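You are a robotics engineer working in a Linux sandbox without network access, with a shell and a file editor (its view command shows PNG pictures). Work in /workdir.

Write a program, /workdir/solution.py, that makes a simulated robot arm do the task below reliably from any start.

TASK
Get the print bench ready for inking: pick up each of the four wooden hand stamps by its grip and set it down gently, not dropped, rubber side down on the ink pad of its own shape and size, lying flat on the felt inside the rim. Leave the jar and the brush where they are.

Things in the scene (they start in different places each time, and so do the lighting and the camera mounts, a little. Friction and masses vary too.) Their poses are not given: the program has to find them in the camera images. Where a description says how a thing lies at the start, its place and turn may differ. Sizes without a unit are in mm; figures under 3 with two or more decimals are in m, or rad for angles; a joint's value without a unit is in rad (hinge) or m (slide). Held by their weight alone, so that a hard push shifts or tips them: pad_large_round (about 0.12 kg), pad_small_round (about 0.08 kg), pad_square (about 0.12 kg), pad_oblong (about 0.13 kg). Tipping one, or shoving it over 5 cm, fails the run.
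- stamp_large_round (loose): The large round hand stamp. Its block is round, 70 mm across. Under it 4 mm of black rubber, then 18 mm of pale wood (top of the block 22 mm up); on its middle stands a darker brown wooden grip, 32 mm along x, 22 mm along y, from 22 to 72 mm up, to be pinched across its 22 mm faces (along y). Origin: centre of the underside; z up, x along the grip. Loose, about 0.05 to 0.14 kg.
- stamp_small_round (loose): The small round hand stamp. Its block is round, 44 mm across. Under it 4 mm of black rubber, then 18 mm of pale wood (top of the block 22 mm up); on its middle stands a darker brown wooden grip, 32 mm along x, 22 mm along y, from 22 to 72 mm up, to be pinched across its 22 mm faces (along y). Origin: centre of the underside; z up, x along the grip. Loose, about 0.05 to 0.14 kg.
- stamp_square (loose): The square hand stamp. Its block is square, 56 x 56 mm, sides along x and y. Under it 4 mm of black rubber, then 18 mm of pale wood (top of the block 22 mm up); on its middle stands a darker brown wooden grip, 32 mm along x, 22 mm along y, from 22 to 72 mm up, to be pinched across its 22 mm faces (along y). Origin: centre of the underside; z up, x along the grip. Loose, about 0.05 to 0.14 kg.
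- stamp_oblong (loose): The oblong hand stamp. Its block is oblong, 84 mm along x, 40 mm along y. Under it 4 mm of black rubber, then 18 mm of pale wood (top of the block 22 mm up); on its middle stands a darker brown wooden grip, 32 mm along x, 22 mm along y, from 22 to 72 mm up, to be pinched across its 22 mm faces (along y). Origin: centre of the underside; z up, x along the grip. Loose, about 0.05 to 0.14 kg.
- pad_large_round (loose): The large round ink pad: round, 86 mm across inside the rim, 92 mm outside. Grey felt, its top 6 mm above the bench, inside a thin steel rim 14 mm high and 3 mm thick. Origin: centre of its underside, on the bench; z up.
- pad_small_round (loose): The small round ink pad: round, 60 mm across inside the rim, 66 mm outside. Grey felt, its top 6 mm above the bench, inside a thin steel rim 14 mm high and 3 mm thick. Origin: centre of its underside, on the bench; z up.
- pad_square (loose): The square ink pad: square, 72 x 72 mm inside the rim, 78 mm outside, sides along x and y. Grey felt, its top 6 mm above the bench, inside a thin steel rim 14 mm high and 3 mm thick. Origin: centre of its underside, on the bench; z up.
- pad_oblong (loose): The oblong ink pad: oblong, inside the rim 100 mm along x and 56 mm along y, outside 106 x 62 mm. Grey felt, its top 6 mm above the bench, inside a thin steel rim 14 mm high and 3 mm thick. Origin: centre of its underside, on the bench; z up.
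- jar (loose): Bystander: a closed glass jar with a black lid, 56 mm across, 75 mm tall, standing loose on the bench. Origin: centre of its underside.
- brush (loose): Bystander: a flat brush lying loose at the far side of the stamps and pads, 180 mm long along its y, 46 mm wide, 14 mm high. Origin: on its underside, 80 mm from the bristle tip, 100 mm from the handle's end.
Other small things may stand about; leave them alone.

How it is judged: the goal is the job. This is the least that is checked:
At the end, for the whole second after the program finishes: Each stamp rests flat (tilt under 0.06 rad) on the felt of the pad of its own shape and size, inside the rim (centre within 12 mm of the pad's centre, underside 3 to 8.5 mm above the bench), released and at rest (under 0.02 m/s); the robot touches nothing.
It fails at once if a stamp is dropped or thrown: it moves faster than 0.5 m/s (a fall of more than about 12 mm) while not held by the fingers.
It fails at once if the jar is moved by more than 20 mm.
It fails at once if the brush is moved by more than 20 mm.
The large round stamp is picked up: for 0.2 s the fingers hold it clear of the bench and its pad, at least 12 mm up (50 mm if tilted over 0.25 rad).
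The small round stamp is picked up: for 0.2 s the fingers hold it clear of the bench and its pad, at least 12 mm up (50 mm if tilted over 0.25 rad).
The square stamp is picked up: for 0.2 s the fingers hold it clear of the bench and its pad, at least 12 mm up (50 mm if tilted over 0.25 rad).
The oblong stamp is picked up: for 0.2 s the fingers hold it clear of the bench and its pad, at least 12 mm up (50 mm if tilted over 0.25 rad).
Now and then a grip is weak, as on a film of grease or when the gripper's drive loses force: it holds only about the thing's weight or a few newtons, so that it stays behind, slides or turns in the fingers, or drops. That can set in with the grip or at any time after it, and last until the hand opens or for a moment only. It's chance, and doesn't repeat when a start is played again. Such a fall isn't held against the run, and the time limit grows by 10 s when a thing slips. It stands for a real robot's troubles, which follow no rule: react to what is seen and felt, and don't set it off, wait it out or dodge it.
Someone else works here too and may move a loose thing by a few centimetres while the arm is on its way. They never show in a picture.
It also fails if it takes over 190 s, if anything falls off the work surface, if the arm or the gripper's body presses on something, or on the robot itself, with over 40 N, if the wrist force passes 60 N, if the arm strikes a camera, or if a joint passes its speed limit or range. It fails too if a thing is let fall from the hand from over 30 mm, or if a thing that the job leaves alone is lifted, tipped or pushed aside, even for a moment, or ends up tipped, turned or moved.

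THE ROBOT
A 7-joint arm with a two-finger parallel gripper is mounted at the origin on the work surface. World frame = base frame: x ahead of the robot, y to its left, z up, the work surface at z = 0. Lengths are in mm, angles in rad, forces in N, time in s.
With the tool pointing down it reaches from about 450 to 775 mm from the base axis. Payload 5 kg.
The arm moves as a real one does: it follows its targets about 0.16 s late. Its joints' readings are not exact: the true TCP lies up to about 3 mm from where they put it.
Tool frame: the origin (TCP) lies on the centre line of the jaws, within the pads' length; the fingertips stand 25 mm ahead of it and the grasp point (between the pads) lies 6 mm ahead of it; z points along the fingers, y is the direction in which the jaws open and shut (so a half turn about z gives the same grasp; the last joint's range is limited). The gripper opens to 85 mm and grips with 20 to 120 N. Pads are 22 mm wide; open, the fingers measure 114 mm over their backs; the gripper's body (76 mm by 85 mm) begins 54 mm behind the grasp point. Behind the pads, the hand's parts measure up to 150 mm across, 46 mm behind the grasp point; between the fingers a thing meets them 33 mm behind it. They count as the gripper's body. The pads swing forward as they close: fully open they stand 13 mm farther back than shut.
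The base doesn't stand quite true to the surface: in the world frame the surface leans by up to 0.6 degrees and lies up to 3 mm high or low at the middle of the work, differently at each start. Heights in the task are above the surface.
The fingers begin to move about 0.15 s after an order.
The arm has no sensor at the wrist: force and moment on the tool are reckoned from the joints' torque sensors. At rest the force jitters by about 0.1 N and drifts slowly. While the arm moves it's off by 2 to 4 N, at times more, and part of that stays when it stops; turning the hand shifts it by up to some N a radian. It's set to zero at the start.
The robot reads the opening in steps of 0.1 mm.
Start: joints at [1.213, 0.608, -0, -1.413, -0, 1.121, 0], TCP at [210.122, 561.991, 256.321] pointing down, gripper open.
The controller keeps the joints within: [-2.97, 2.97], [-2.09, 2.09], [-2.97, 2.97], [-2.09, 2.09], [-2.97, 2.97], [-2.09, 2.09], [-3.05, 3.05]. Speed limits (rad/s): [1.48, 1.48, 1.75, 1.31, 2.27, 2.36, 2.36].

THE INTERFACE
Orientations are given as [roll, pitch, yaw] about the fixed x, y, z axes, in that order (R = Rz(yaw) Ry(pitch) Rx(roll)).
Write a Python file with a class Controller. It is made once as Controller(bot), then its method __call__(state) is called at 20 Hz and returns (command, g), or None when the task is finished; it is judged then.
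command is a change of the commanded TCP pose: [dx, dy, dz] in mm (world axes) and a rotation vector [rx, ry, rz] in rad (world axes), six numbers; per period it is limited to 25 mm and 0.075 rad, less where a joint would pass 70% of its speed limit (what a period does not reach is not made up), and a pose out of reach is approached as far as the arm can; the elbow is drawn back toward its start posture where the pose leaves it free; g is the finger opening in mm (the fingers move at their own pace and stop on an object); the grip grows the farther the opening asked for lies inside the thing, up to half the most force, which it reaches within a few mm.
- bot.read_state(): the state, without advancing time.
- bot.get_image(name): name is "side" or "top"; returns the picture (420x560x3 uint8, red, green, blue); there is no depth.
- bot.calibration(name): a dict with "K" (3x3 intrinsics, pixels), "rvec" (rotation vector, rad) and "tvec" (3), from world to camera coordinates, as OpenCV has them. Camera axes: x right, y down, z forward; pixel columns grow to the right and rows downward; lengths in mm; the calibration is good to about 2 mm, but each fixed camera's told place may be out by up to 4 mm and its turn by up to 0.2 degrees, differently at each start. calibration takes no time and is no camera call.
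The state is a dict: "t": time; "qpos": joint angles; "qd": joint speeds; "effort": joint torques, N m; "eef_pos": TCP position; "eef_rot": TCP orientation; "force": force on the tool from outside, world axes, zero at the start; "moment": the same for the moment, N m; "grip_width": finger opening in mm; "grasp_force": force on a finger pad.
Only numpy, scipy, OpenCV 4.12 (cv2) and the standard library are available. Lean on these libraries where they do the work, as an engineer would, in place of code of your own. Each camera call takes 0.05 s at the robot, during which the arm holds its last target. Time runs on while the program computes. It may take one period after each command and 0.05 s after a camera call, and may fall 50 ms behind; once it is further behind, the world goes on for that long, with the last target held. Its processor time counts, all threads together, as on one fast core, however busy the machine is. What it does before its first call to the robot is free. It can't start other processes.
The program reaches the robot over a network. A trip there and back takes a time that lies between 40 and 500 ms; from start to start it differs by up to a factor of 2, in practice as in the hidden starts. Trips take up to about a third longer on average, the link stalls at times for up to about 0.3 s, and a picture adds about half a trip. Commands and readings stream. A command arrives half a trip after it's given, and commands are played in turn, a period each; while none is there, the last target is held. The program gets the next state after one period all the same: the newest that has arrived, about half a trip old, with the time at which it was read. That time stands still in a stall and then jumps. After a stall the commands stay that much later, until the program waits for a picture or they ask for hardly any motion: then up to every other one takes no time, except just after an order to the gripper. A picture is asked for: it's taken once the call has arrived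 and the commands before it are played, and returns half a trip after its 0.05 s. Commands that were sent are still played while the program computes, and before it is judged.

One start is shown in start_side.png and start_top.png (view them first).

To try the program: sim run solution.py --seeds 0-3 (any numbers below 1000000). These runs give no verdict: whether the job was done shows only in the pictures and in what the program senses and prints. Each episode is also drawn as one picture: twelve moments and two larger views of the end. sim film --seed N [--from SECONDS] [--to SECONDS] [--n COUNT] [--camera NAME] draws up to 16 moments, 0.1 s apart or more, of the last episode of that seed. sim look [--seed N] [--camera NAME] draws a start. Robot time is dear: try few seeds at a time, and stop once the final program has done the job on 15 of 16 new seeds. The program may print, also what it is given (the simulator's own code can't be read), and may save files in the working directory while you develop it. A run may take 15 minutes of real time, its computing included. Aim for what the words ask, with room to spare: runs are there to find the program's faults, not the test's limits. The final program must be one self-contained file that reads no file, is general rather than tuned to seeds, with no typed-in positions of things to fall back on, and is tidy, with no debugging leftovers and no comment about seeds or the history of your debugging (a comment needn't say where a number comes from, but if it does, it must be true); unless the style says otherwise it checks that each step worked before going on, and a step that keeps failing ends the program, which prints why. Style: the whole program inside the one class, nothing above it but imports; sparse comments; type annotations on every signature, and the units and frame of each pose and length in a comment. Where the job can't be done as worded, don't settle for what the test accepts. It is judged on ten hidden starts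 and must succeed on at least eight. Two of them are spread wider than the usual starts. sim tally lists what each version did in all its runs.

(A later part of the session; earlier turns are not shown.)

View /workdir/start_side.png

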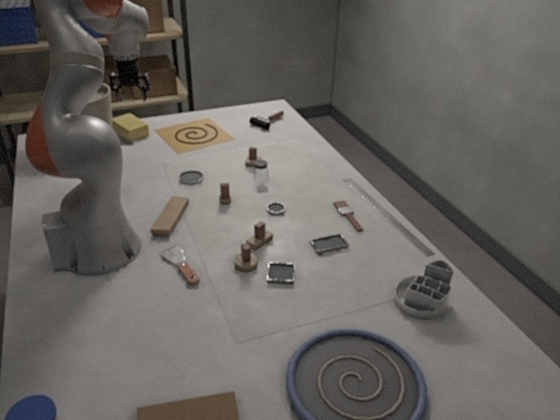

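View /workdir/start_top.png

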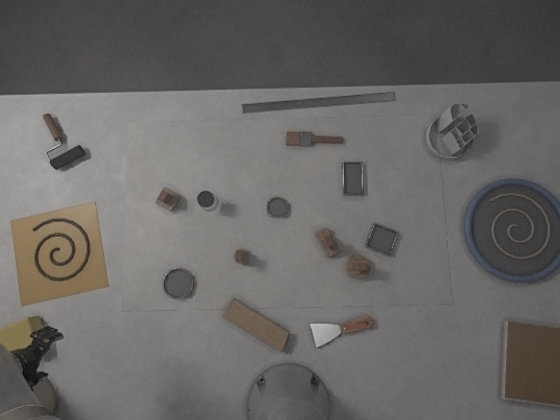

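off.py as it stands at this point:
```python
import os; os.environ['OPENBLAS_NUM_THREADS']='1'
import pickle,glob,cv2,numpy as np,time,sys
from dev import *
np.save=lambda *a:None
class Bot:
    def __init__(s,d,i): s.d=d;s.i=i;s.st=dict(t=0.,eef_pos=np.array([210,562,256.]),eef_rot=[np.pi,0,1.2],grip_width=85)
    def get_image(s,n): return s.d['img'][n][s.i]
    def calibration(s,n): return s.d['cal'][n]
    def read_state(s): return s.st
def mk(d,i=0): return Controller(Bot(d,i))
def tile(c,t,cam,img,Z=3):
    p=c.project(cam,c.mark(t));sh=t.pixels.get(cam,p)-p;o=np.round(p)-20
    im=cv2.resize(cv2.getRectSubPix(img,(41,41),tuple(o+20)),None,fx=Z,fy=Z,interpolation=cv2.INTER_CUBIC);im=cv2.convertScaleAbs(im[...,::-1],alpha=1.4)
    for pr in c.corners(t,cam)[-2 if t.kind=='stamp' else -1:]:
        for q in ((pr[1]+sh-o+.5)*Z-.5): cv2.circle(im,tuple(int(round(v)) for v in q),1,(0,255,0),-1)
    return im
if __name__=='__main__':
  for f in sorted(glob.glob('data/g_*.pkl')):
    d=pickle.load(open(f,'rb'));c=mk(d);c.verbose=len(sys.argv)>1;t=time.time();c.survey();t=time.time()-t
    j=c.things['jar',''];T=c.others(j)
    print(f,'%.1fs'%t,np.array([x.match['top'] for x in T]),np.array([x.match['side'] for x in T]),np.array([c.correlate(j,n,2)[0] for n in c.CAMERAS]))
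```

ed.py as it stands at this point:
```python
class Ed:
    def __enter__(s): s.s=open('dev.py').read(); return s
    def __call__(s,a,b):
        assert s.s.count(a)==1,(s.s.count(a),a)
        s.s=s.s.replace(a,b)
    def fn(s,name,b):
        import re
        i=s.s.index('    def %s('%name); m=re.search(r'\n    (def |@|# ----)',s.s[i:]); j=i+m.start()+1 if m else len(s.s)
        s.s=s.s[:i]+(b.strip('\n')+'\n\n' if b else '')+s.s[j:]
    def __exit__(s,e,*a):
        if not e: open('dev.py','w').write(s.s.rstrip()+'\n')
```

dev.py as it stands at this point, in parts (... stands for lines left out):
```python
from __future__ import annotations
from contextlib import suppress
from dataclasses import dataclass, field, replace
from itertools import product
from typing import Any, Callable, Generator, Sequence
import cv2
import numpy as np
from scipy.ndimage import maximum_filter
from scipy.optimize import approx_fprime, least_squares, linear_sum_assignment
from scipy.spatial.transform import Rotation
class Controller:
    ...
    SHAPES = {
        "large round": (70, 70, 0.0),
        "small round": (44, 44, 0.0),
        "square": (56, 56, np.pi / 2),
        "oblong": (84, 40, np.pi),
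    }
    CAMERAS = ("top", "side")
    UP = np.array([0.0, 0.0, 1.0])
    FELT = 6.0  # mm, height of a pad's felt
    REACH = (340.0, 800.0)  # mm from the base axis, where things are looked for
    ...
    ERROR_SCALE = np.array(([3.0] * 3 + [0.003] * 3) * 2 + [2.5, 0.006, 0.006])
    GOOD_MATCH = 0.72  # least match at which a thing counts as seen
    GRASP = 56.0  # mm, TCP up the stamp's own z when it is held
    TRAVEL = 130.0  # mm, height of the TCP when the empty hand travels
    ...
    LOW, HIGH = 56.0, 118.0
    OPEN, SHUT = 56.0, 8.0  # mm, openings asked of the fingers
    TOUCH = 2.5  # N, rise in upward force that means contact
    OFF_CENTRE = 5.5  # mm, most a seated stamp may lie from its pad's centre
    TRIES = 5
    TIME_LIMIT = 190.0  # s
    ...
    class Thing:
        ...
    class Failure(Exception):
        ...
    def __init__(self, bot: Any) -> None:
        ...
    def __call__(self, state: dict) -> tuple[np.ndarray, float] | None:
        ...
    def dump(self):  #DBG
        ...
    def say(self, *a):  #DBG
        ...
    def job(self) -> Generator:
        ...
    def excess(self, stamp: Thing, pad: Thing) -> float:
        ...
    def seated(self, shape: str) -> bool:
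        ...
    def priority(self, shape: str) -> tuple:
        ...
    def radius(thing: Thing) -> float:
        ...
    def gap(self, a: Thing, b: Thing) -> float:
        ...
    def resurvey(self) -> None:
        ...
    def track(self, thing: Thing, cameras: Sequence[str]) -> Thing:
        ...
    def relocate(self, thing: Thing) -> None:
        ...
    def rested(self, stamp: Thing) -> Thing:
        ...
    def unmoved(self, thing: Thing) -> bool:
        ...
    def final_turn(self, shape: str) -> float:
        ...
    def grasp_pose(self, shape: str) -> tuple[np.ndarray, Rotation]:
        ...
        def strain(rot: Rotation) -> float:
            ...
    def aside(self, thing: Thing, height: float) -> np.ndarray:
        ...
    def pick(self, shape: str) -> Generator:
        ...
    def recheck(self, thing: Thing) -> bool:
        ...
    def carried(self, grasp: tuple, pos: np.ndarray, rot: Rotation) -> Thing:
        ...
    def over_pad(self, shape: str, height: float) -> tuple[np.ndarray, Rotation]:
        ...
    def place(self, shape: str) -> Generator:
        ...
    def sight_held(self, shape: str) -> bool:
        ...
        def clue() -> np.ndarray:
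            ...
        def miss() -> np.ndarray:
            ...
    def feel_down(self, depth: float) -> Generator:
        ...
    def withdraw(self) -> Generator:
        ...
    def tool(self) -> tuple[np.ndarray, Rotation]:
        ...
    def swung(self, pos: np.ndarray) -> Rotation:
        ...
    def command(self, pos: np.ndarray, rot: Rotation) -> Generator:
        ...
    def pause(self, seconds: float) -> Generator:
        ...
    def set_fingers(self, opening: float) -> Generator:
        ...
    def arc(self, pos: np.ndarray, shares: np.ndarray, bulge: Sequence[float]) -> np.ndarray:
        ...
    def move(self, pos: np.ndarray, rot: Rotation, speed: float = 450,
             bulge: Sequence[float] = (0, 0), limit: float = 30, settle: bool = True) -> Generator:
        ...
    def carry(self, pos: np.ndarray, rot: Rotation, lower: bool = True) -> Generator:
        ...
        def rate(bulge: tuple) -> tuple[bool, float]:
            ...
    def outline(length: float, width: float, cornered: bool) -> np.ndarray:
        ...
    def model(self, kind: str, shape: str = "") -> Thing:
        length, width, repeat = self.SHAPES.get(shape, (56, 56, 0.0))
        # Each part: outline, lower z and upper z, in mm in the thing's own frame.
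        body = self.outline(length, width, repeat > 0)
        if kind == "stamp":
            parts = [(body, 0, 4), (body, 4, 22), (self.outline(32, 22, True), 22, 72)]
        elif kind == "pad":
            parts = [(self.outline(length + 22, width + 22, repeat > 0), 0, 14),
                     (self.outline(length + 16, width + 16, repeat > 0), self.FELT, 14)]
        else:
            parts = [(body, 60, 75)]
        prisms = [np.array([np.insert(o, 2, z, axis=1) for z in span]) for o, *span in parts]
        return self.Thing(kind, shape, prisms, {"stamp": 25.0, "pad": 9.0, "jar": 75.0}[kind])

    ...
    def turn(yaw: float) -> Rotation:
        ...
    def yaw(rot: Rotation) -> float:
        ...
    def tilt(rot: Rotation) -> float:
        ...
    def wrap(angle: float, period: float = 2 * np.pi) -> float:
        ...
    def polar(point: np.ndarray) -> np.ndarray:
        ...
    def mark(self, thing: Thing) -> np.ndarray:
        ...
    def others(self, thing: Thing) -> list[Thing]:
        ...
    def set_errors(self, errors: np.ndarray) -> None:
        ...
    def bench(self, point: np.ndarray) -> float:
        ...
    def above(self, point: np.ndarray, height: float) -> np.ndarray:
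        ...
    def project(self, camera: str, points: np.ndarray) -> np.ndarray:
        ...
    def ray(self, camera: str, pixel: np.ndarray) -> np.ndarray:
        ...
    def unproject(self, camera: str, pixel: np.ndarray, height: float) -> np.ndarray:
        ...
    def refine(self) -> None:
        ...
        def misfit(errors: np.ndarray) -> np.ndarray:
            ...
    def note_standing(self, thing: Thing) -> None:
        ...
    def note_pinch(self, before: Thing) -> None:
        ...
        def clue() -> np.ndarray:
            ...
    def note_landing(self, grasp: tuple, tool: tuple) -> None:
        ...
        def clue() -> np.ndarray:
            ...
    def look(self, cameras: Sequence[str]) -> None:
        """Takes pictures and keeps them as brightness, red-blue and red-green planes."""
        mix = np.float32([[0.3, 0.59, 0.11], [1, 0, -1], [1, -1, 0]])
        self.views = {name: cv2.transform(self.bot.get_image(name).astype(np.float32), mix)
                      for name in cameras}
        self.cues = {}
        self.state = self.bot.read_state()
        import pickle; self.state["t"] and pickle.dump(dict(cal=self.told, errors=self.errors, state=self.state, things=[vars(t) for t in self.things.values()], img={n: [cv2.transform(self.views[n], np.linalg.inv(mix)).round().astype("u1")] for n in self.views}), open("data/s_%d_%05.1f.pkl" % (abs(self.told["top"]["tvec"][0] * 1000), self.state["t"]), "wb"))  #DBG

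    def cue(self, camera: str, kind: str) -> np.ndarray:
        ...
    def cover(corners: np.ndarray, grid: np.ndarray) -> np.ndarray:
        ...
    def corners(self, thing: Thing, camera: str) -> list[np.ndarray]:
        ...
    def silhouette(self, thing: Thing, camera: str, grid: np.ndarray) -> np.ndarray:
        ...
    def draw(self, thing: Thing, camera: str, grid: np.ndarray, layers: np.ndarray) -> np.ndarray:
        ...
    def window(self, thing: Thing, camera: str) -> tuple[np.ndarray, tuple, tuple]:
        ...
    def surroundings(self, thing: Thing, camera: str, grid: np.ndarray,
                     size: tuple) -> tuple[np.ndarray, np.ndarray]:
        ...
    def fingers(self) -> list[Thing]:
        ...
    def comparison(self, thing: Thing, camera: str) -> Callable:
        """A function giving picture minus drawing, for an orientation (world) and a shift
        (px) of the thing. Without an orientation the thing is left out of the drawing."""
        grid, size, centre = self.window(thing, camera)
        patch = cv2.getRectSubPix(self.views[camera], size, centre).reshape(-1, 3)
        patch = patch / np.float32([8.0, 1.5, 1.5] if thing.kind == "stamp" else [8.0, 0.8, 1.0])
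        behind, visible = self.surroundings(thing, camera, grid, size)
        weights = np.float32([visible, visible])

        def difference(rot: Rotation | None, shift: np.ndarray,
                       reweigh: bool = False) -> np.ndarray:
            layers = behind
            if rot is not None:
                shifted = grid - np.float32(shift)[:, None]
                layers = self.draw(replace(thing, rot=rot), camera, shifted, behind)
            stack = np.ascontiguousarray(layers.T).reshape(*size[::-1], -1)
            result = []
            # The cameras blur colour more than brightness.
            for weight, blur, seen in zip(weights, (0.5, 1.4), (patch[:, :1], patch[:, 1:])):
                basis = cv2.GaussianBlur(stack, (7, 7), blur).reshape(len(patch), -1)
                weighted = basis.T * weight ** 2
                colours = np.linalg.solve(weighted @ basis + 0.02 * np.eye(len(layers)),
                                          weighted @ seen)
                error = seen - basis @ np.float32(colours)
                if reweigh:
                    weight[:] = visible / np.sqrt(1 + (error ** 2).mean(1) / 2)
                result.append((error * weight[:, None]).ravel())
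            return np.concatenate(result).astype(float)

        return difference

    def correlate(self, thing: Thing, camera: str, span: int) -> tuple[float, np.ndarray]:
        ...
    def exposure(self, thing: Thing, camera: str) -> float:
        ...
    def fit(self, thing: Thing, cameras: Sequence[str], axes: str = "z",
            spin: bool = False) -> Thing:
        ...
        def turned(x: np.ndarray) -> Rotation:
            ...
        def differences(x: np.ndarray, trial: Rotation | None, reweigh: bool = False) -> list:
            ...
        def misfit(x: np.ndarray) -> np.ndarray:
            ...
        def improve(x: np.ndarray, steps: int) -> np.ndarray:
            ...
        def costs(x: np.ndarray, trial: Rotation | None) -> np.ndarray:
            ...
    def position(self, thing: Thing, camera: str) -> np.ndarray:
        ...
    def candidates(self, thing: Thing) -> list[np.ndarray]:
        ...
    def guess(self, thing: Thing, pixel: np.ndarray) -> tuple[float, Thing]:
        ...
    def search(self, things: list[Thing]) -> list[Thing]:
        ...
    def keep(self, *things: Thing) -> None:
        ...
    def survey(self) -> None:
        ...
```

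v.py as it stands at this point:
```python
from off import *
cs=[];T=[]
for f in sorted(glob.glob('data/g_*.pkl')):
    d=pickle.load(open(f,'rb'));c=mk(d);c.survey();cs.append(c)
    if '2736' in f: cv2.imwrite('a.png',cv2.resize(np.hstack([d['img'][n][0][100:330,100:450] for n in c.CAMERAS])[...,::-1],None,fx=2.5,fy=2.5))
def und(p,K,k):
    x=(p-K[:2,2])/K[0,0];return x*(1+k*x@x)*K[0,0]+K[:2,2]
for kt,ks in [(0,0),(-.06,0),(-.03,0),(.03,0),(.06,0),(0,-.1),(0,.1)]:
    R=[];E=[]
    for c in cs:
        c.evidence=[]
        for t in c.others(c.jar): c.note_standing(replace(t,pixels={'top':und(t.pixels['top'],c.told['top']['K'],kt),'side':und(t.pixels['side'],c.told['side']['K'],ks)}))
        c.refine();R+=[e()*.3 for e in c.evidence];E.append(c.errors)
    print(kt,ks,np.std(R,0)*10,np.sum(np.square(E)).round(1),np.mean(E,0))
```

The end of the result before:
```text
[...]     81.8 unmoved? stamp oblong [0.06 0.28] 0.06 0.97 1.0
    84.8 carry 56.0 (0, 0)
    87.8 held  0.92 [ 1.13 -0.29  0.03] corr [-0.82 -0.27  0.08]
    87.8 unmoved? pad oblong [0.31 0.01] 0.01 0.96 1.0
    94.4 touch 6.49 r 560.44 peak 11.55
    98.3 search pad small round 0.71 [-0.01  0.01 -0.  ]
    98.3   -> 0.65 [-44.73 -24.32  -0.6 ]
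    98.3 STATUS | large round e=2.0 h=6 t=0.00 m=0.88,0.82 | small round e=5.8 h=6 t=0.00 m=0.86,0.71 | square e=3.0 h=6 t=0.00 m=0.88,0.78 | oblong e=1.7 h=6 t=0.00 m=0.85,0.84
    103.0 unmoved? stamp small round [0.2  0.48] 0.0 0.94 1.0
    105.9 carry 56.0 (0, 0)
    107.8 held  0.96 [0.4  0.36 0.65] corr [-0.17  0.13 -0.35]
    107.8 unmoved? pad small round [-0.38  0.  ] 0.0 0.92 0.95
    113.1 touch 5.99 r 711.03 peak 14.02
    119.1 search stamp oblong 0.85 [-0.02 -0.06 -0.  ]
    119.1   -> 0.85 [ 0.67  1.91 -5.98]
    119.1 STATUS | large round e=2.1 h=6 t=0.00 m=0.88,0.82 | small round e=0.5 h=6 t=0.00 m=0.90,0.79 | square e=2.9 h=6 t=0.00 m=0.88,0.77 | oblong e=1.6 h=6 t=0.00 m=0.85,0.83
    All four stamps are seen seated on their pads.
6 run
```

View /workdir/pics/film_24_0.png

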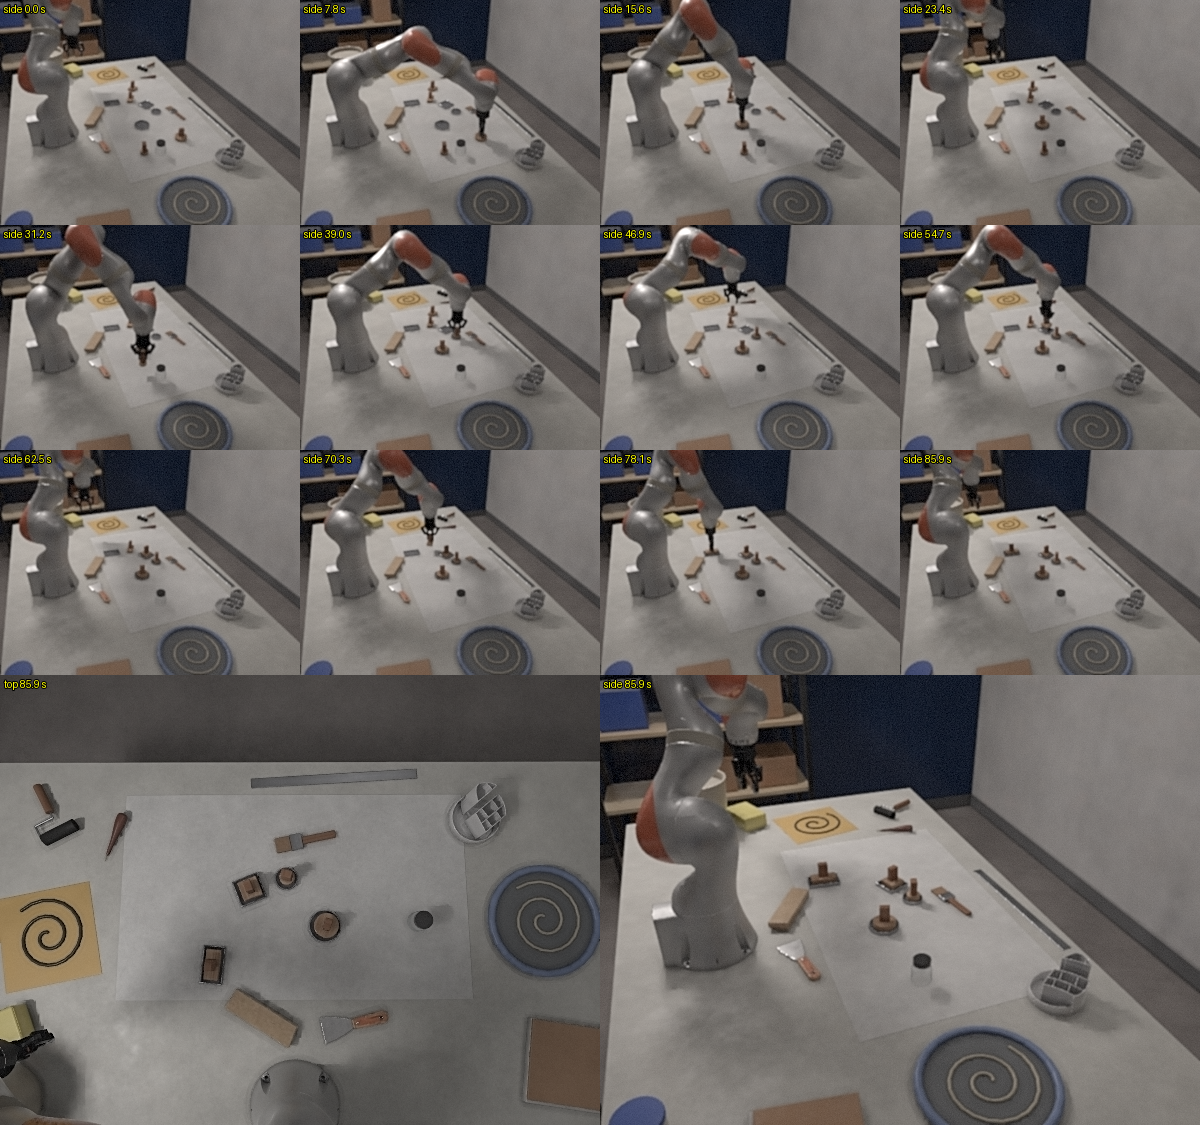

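```bash
cd /workdir; grep -e pinch -e '^seed.*ran' o1.txt|cut -c1-60; cat >> off.py <<'E'
def load(f):
    d=pickle.load(open(f,'rb'));b=Bot(d,0);b.st=dict(d['state'],t=0.);c=Controller(b);c.set_errors(d['errors']);c.keep(*[c.Thing(**t) for t in d['things']]);c.look(list(d['img']));return c,d
def near(i,t): return min(glob.glob(f'data/s_{i}_*'),key=lambda f:abs(float(f[:-4].split('_')[-1])-t))
def big(c,t,cam,d,Z=8):
    img=d['img'][cam][0];p=c.project(cam,c.mark(t));sh=t.pixels.get(cam,p)-p;o=np.round(p)-22
    im=cv2.resize(cv2.getRectSubPix(img,(45,45),tuple(o+22)),None,fx=Z,fy=Z,interpolation=cv2.INTER_CUBIC);im=cv2.convertScaleAbs(im[...,::-1],alpha=1.6);raw=im.copy()
    for pr in c.corners(t,cam)[-2:]: cv2.polylines(im,[np.int32(np.round((pr[1]+sh-o+.5)*Z-.5))],True,(0,255,0))
    return np.hstack([raw,im])
E
cat > t2.py <<'E'
from off import *
rows=[]
for i,t,s in [(208,24.8,'square'),(3006,68,'small round'),(22133,21.8,'large round'),(208,24.8,'small round'),(208,24.8,'large round'),(208,49.2,'large round')]:
    c,d=load(near(i,t));c.resurvey();x=c.things['stamp',s];rows.append(np.hstack([big(c,x,n,d,7) for n in c.CAMERAS]))
cv2.imwrite('a.png',np.vstack(rows))
E
python3 t2.py
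```

View /workdir/a.png

```text
seed 2: ran (122.97 s, 6.45 s of it while the program comput
    6.6 pinch [0.5  0.35] 0.91 23.33 54.85
    59.4 pinch [0.44 0.23] 0.96 24.05 54.47
    82.4 pinch [-0.67 -0.31] 0.95 21.31 58.66
    103.0 pinch [0.6  0.11] 0.94 21.31 58.97
seed 3: ran (112.3 s, 7.05 s of it while the program compute
    7.8 pinch [-0.53 -0.07] 0.96 23.9 54.62
    30.5 pinch [0.29 0.05] 0.94 23.47 54.85
seed 4: ran (124.97 s, 6.83 s of it while the program comput
    7.7 pinch [ 0.62 -1.11] 0.96 21.46 46.75
    26.8 pinch [-0.13 -0.11] 0.95 21.31 58.33
    50.6 pinch [-0.21  0.39] 0.93 21.31 58.64
seed 5: ran (91.72 s, 4.67 s of it while the program compute
    6.3 pinch [-0.11  0.63] 0.9 23.47 52.1
    31.6 pinch [ 0.86 -0.04] 0.8 21.31 58.82
    57.9 pinch [-0.41 -0.66] 0.92 21.46 57.8
    76.6 pinch [0.27 0.35] 0.94 21.31 59.0
seed 6: ran (84.54 s, 4.82 s of it while the program compute
    6.5 pinch [-0.1  0.4] 0.78 21.89 57.38
    26.8 pinch [-0.08 -0.26] 0.89 21.46 58.12
    47.1 pinch [ 0.11 -0.38] 0.92 21.31 58.86
    68.0 pinch [-0.54 -0.11] 0.95 21.46 58.31
seed 7: ran (121.31 s, 5.73 s of it while the program comput
    7.7 pinch [ 0.04 -0.25] 0.95 22.9 55.7
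    26.9 pinch [-0.56 -0.17] 0.93 21.31 58.41
    52.2 pinch [-0.06 -0.04] 0.95 21.31 58.86
    84.8 pinch [-0.13  0.06] 0.96 21.46 58.12
    105.9 pinch [-0.59  0.29] 0.87 21.46 58.08
0.0 MOVED stamp large round 0.97 [-12.43  21.59  -0.05] 0.0
0.0 MOVED stamp small round 0.93 [6.68 4.46 0.02] 0.06
0.0 MOVED stamp large round 0.98 [16.66 -9.48  0.06] -0.02
0.0 MOVED stamp small round 0.9 [-2.38  4.06  0.  ] -0.12
0.0 MOVED stamp large round 0.97 [-12.43  21.59  -0.05] 0.0
0.0 MOVED stamp small round 0.93 [6.68 4.46 0.02] 0.06
0.0 MOVED stamp large round 0.97 [-12.43  21.59  -0.05] 0.0
0.0 MOVED stamp small round 0.93 [6.68 4.46 0.02] 0.06
0.0 MOVED stamp large round 0.94 [3.96 9.61 0.02] -0.08
```

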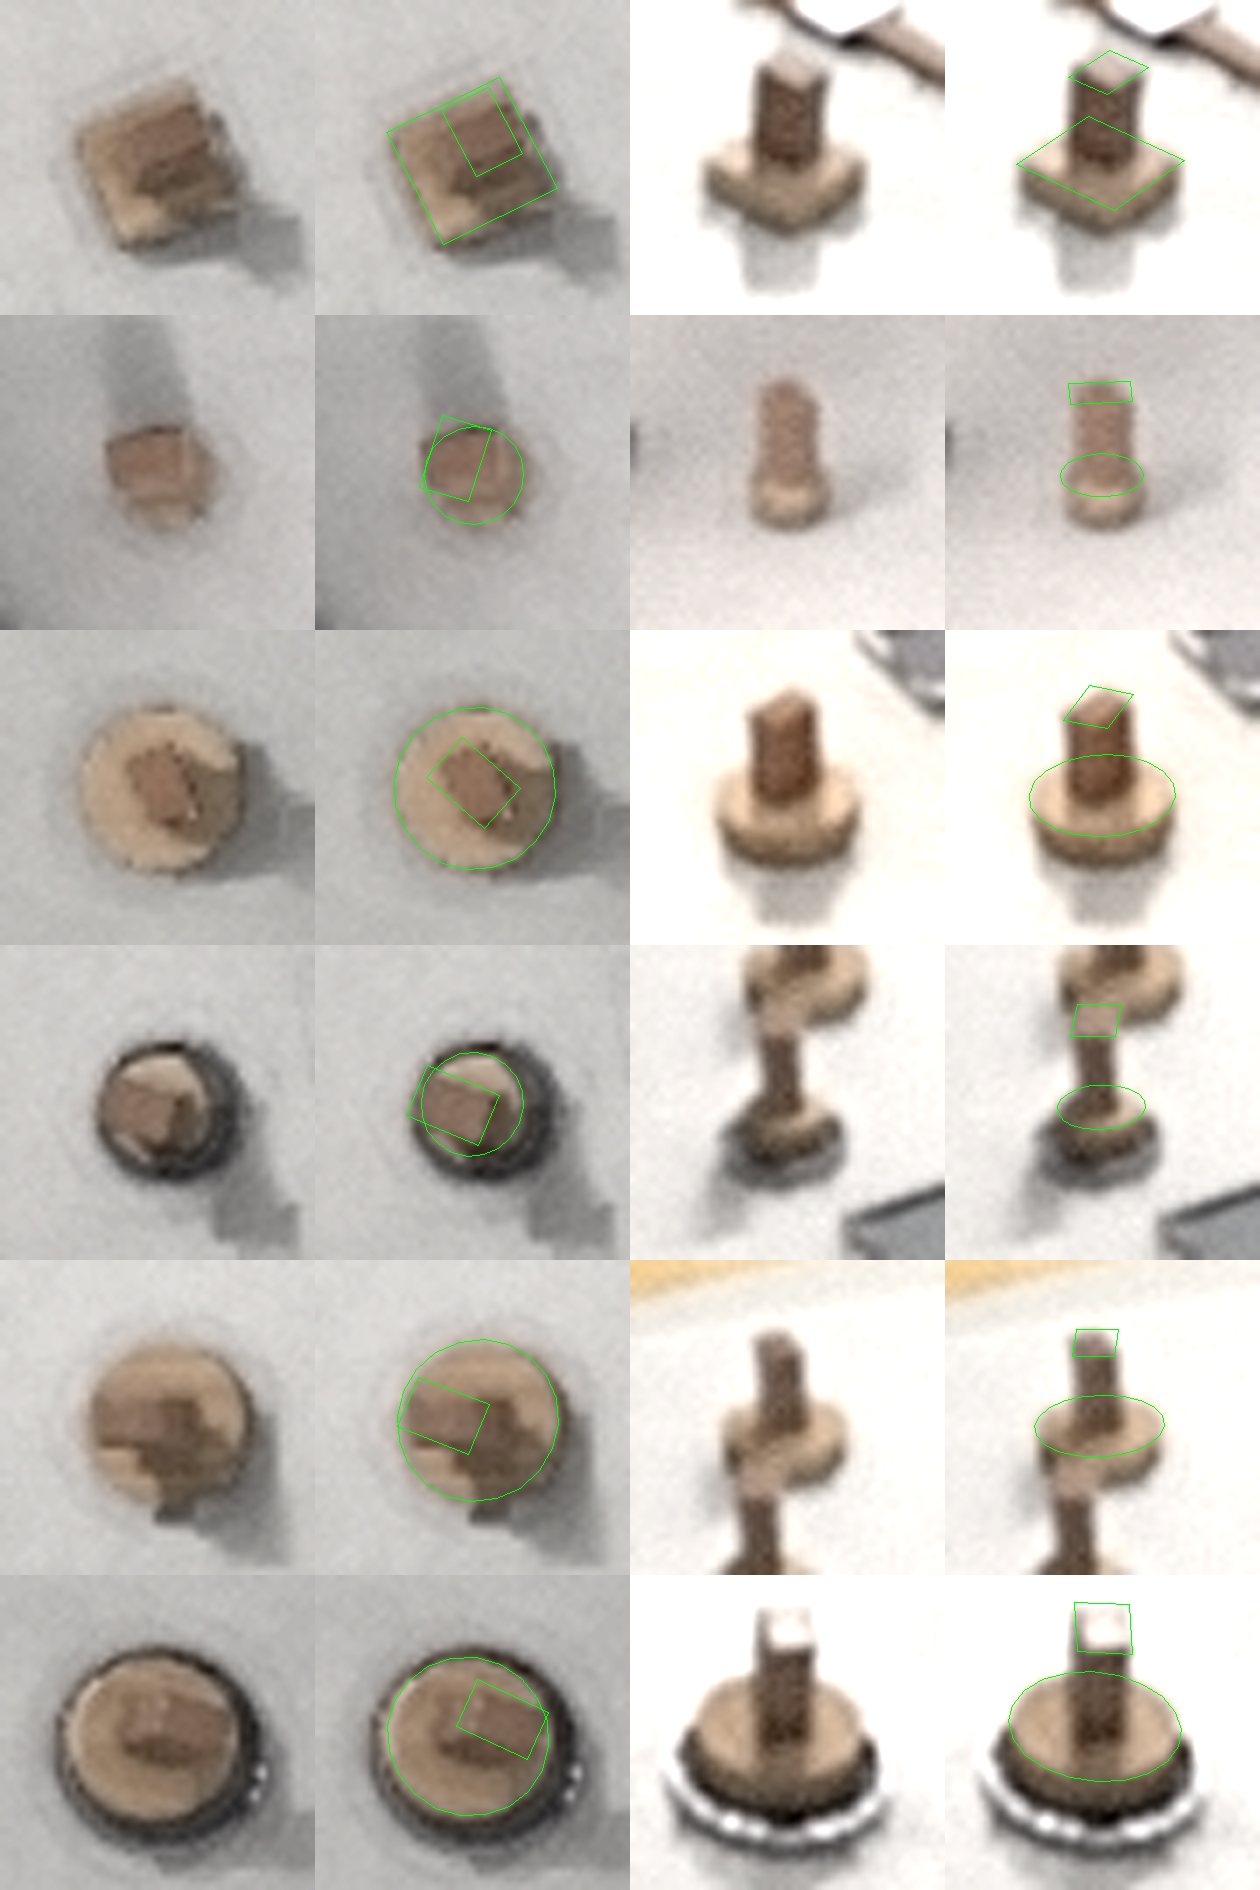

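```bash
cd /workdir; python3 - <<'E'
from ed import Ed
with Ed() as r:
    r('''        patch = patch / np.float32([8.0, 1.5, 1.5] if thing.kind == "stamp" else [8.0, 0.8, 1.0])
''','''        light = ((patch[:, 0] + self.P["off"]) / 100).reshape(*size[::-1], 1) ** self.P["mul"]
        patch = patch / np.float32([self.P["y"], self.P["c"], self.P["g"]])
''')
    r('''            # The cameras blur colour more than brightness.
            for weight, blur, seen in zip(weights, (0.5, 1.4), (patch[:, :1], patch[:, 1:])):
                basis = cv2.GaussianBlur(stack, (7, 7), blur).reshape(len(patch), -1)
''','''            # Colour is blurred more than brightness, and fades with it in shadows.
            parts = (stack, self.P["b" + camera], patch[:, :1]), (stack * light, self.P[camera], patch[:, 1:])
            for weight, (drawn, blur, seen) in zip(weights, parts):
                basis = cv2.GaussianBlur(drawn, (9, 9), blur).reshape(len(patch), -1)
''')
    r('''    TRIES = 5
''','''    TRIES = 5
    P = dict(off=0, mul=1, y=8, c=1, g=.7, top=1.4, side=1.4, btop=.5, bside=.5)  #DBG
''')
    r("[1, -1, 0]])","[0.5, -1, 0.5]])")
    r("red-green planes","magenta-green planes")
E
cat > t3.py <<'E'
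from off import *
from multiprocessing import Pool
F=sorted(glob.glob('data/g_*.pkl'))
def one(f):
    c=mk(pickle.load(open(f,'rb')));c.survey();o=[]
    for k,vals in [('cam',(1.,1.2,1.4,1.6,1.8,2.)),('b',(.2,.4,.5,.6,.8,1.)),('mul',(0,.4,.6,.8,1,1.2))]:
      for cam in c.CAMERAS:
        row=[]
        for v in vals:
            c.P=dict(Controller.P);c.P[{'cam':cam,'b':'b'+cam,'mul':'mul'}[k]]=v;e=[]
            for s in c.SHAPES:
                t=c.things['stamp',s];g=c.comparison(t,cam);sh=t.pixels[cam]-c.project(cam,c.mark(t));g(t.rot,sh,True);r=g(t.rot,sh);n=len(r)//3;e.append(np.mean((r[:n] if k=='b' else r[n:])**2))
            row.append(np.mean(e))
        o.append(row)
    return o
R=np.array(Pool(4).map(one,F));print(R.mean(0)*10);print(R.argmin(2).T)
E
python3 t3.py
```

```text
[[5.10539958 4.44038622 3.7993911  3.27003494 2.92661734 2.78347359]
 [6.42095655 5.93462514 5.49112817 5.14569585 4.939522   4.8698049 ]
 [6.15679031 6.08760147 5.97607708 5.87262818 5.72429086 5.62030895]
 [5.14982649 5.0234193  4.84458764 4.7162944  4.61630123 4.63652248]
 [4.29717442 3.81179743 3.66548734 3.65273886 3.7993911  4.06176122]
 [5.2045859  5.0783775  5.1388849  5.2861894  5.49112817 5.72622878]]
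[[5 5 5 5 5 5 5 5 5 5 5 5 5 5 5 5 5]
 [5 5 5 4 4 5 5 5 5 5 5 5 5 5 5 5 5]
 [5 5 5 5 5 5 5 5 5 5 5 5 5 5 5 5 5]
 [4 4 4 4 4 5 5 5 4 5 4 5 4 4 5 4 5]
 [3 2 2 3 4 3 2 3 3 3 2 2 2 2 3 2 3]
 [3 0 2 1 2 0 1 2 1 0 2 1 2 1 0 1 3]]
```

```bash
cd /workdir; python3 - <<'E'
from ed import Ed
with Ed() as r:
    r('0.02 * np.eye','self.P["ry" if seen.shape[1] == 1 else "rc"] * np.eye')
    r('P = dict(','P = dict(ry=.02, rc=.02, gam=1, ')
    r('''        patch = patch / np.float32([self.P''','''        patch[:, 0] = 100 * (patch[:, 0] / 100) ** self.P["gam"] / self.P["gam"]
        patch = patch / np.float32([self.P''')
E
cat > t3.py <<'E'
from off import *
from multiprocessing import Pool
F=sorted(glob.glob('data/g_*.pkl'))
def one(a):
    f,P=a
    c=mk(pickle.load(open(f,'rb')));c.P={**Controller.P,**P};c.GOOD_MATCH=-9;c.survey();Y=[]
    for s in ('square','oblong'):
        t=c.things['stamp',s];g0=t.prisms[2].copy();G=[]
        for cam in c.CAMERAS:
            g=c.comparison(t,cam);sh=t.pixels[cam]-c.project(cam,c.mark(t));G.append((g,sh))
        A=np.arange(-90,90,3);C=[]
        for a in A:
            t.prisms[2]=g0@c.turn(np.radians(a)).as_matrix().T;C.append([np.log1p(g(t.rot,sh)**2/2).sum() for g,sh in G])
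        t.prisms[2]=g0;C=np.array(C);Y.append([A[C[:,0].argmin()],A[C[:,1].argmin()],A[C.sum(1).argmin()]])
    return [e()*.35 for e in c.evidence],Y
def ev(P):
    o=pool.map(one,[(f,P) for f in F]);R=np.array([x[0] for x in o]);Y=np.abs(np.vstack([x[1] for x in o]))
    print(P,'stamp',R[:,:4].mean((0,1)).round(2),'rms',np.sqrt((R**2).mean((0,1))).round(3),'yaw mean',np.minimum(Y,30).mean(0).round(1),'>12',(Y>12).sum(0),'>45',(Y>45).sum(0),flush=True)
pool=Pool(4)
B=eval(sys.argv[1]);ev(B)
for p in eval(sys.argv[2]): print(p,end=' ');ev({**B,**p})
E
python3 t3.py "dict(rc=1)" "[dict(rc=.02,mul=0),dict(rc=.02),dict(rc=5),dict(mul=0),dict(mul=.6),dict(ry=.3),dict(gam=2),dict(y=4),dict(y=16),dict(y=60),dict(g=.3),dict(c=.5,g=.4),dict(c=2,g=.4),dict(top=1.8,side=1.8),dict(btop=.8,bside=.8),dict(btop=.2,bside=.3)]" | sed 's/} {[^}]*}/}/'
```

```text
{'rc': 1} stamp [ 0.06 -0.14] rms [0.348 0.259] yaw mean [ 4.2 11.8 10.4] >12 [ 1 12  7] >45 [1 1 1]
{'rc': 0.02, 'mul': 0} stamp [ 0.02 -0.06] rms [0.365 0.245] yaw mean [ 7.1 12.5  8.2] >12 [ 6 13  7] >45 [2 1 0]
{'rc': 0.02} stamp [ 0.06 -0.12] rms [0.352 0.279] yaw mean [ 3.8 12.4 10.2] >12 [ 1 14  9] >45 [1 1 1]
{'rc': 5} stamp [ 0.02 -0.17] rms [0.284 0.292] yaw mean [ 4.  11.8  9. ] >12 [ 0 11  6] >45 [0 0 0]
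{'mul': 0} stamp [ 0.05 -0.08] rms [0.377 0.223] yaw mean [ 7.8 12.7  8.7] >12 [ 7 13  6] >45 [2 1 0]
{'mul': 0.6} stamp [ 0.06 -0.11] rms [0.358 0.238] yaw mean [ 4.3 12.7 10. ] >12 [ 2 13  6] >45 [1 1 1]
{'ry': 0.3} stamp [ 0.07 -0.14] rms [0.351 0.26 ] yaw mean [ 4.4 11.9 10.2] >12 [ 1 12  7] >45 [1 1 1]
{'gam': 2} stamp [ 0.05 -0.15] rms [0.332 0.244] yaw mean [ 4.1 11.8  9.8] >12 [ 1 12  7] >45 [1 1 1]
{'y': 4} stamp [ 0.03 -0.12] rms [0.325 0.24 ] yaw mean [ 4.1 11.7  9.3] >12 [ 3 12  8] >45 [2 0 0]
{'y': 16} stamp [ 0.09 -0.15] rms [0.374 0.265] yaw mean [ 4.6 11.8 10.3] >12 [ 2 13  7] >45 [1 1 1]
{'y': 60} stamp [ 0.07 -0.22] rms [0.414 0.387] yaw mean [ 6.2 12.1 10.3] >12 [ 4 14  7] >45 [1 1 1]
{'g': 0.3} stamp [ 0.05 -0.11] rms [0.286 0.265] yaw mean [ 2.8 11.1  8.8] >12 [ 0 12  6] >45 [0 0 0]
{'c': 0.5, 'g': 0.4} stamp [ 0.08 -0.16] rms [0.379 0.281] yaw mean [ 4.5 12.   9.2] >12 [ 2 12  5] >45 [1 1 1]
{'c': 2, 'g': 0.4} stamp [ 0.03 -0.08] rms [0.293 0.244] yaw mean [ 3.1 10.9  8.6] >12 [ 0 11  7] >45 [0 0 0]
{'top': 1.8, 'side': 1.8} stamp [ 0.09 -0.12] rms [0.454 0.38 ] yaw mean [ 4.6 12.6 10.9] >12 [ 2 12  8] >45 [1 1 1]
{'btop': 0.8, 'bside': 0.8} stamp [ 0.1  -0.09] rms [0.383 0.293] yaw mean [ 4.6 11.8 10.5] >12 [ 1 13  8] >45 [1 1 1]
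{'btop': 0.2, 'bside': 0.3} stamp [ 0.06 -0.16] rms [0.347 0.294] yaw mean [ 3.9 12.1 10.3] >12 [ 1 13  7] >45 [1 1 1]
```

```bash
cd /workdir; python3 - <<'E'
from ed import Ed
with Ed() as r:
    r('(self.outline(32, 22, True), 22, 72)','(self.outline(32 - self.P["gi"], 22 - self.P["gi"], True), 22, 72 - self.P["gz"])')
    r('P = dict(','P = dict(gi=0, gz=0, sw=.35, ')
    r('''            return np.concatenate(result).astype(float)''','''            return np.concatenate(result).astype(float) * (self.P["sw"] if camera == "side" else 1)''')
    r('x / 2])','x / 5])')
E
python3 t3.py "dict(rc=3,c=1.5,g=.3,gam=2,y=6,mul=.7,gi=2,gz=1)" "[dict(gi=0,gz=0),dict(gi=3.5),dict(gz=2.5),dict(gz=0),dict(rc=8),dict(rc=1),dict(mul=1),dict(ry=.5),dict(gam=1),dict(y=12),dict(g=.2),dict(c=3),dict(top=1.2,side=1.2),dict(top=1.6,side=1.6),dict(bside=.8)]" | sed 's/} {[^}]*}/}/'
```

```text
{'rc': 3, 'c': 1.5, 'g': 0.3, 'gam': 2, 'y': 6, 'mul': 0.7, 'gi': 2, 'gz': 1} stamp [-0.01 -0.07] rms [0.222 0.217] yaw mean [3.1 6.4 2.8] >12 [0 5 0] >45 [0 0 0]
{'gi': 0, 'gz': 0} stamp [-0.01 -0.11] rms [0.248 0.218] yaw mean [ 2.6 11.9  5.9] >12 [ 0 12  3] >45 [0 0 0]
{'gi': 3.5} stamp [-0.   -0.05] rms [0.219 0.217] yaw mean [2.9 3.8 2.2] >12 [0 1 0] >45 [0 0 0]
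{'gz': 2.5} stamp [-0.   -0.02] rms [0.225 0.206] yaw mean [3.3 6.6 3.6] >12 [0 6 0] >45 [0 0 0]
{'gz': 0} stamp [-0.01 -0.1 ] rms [0.219 0.239] yaw mean [2.7 6.1 3.1] >12 [0 5 0] >45 [0 0 0]
{'rc': 8} stamp [-0.01 -0.07] rms [0.219 0.222] yaw mean [3.  5.7 3.1] >12 [0 4 0] >45 [0 0 0]
{'rc': 1} stamp [ 0.   -0.06] rms [0.231 0.223] yaw mean [3.  6.7 3.1] >12 [0 5 0] >45 [0 0 0]
{'mul': 1} stamp [-0.01 -0.08] rms [0.213 0.237] yaw mean [2.6 7.3 3.4] >12 [0 6 0] >45 [0 0 0]
{'ry': 0.5} stamp [-0.01 -0.07] rms [0.22  0.215] yaw mean [2.7 6.4 3. ] >12 [0 5 0] >45 [0 0 0]
{'gam': 1} stamp [ 0.01 -0.07] rms [0.24  0.228] yaw mean [3.  6.5 3.5] >12 [0 4 0] >45 [0 0 0]
{'y': 12} stamp [-0.   -0.07] rms [0.2  0.23] yaw mean [3.1 7.8 3.5] >12 [0 7 0] >45 [0 0 0]
{'g': 0.2} stamp [ 0.   -0.05] rms [0.202 0.221] yaw mean [2.7 6.4 2.5] >12 [0 5 0] >45 [0 0 0]
{'c': 3} stamp [-0.   -0.04] rms [0.227 0.217] yaw mean [3.  4.8 2.8] >12 [0 3 0] >45 [0 0 0]
{'top': 1.2, 'side': 1.2} stamp [-0.   -0.07] rms [0.223 0.204] yaw mean [2.7 6.5 3.4] >12 [0 5 0] >45 [0 0 0]
{'top': 1.6, 'side': 1.6} stamp [-0.01 -0.07] rms [0.225 0.227] yaw mean [2.9 6.3 3.2] >12 [0 5 0] >45 [0 0 0]
{'bside': 0.8} stamp [-0.01 -0.03] rms [0.232 0.194] yaw mean [3.  6.9 3.3] >12 [0 5 0] >45 [0 0 0]
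```

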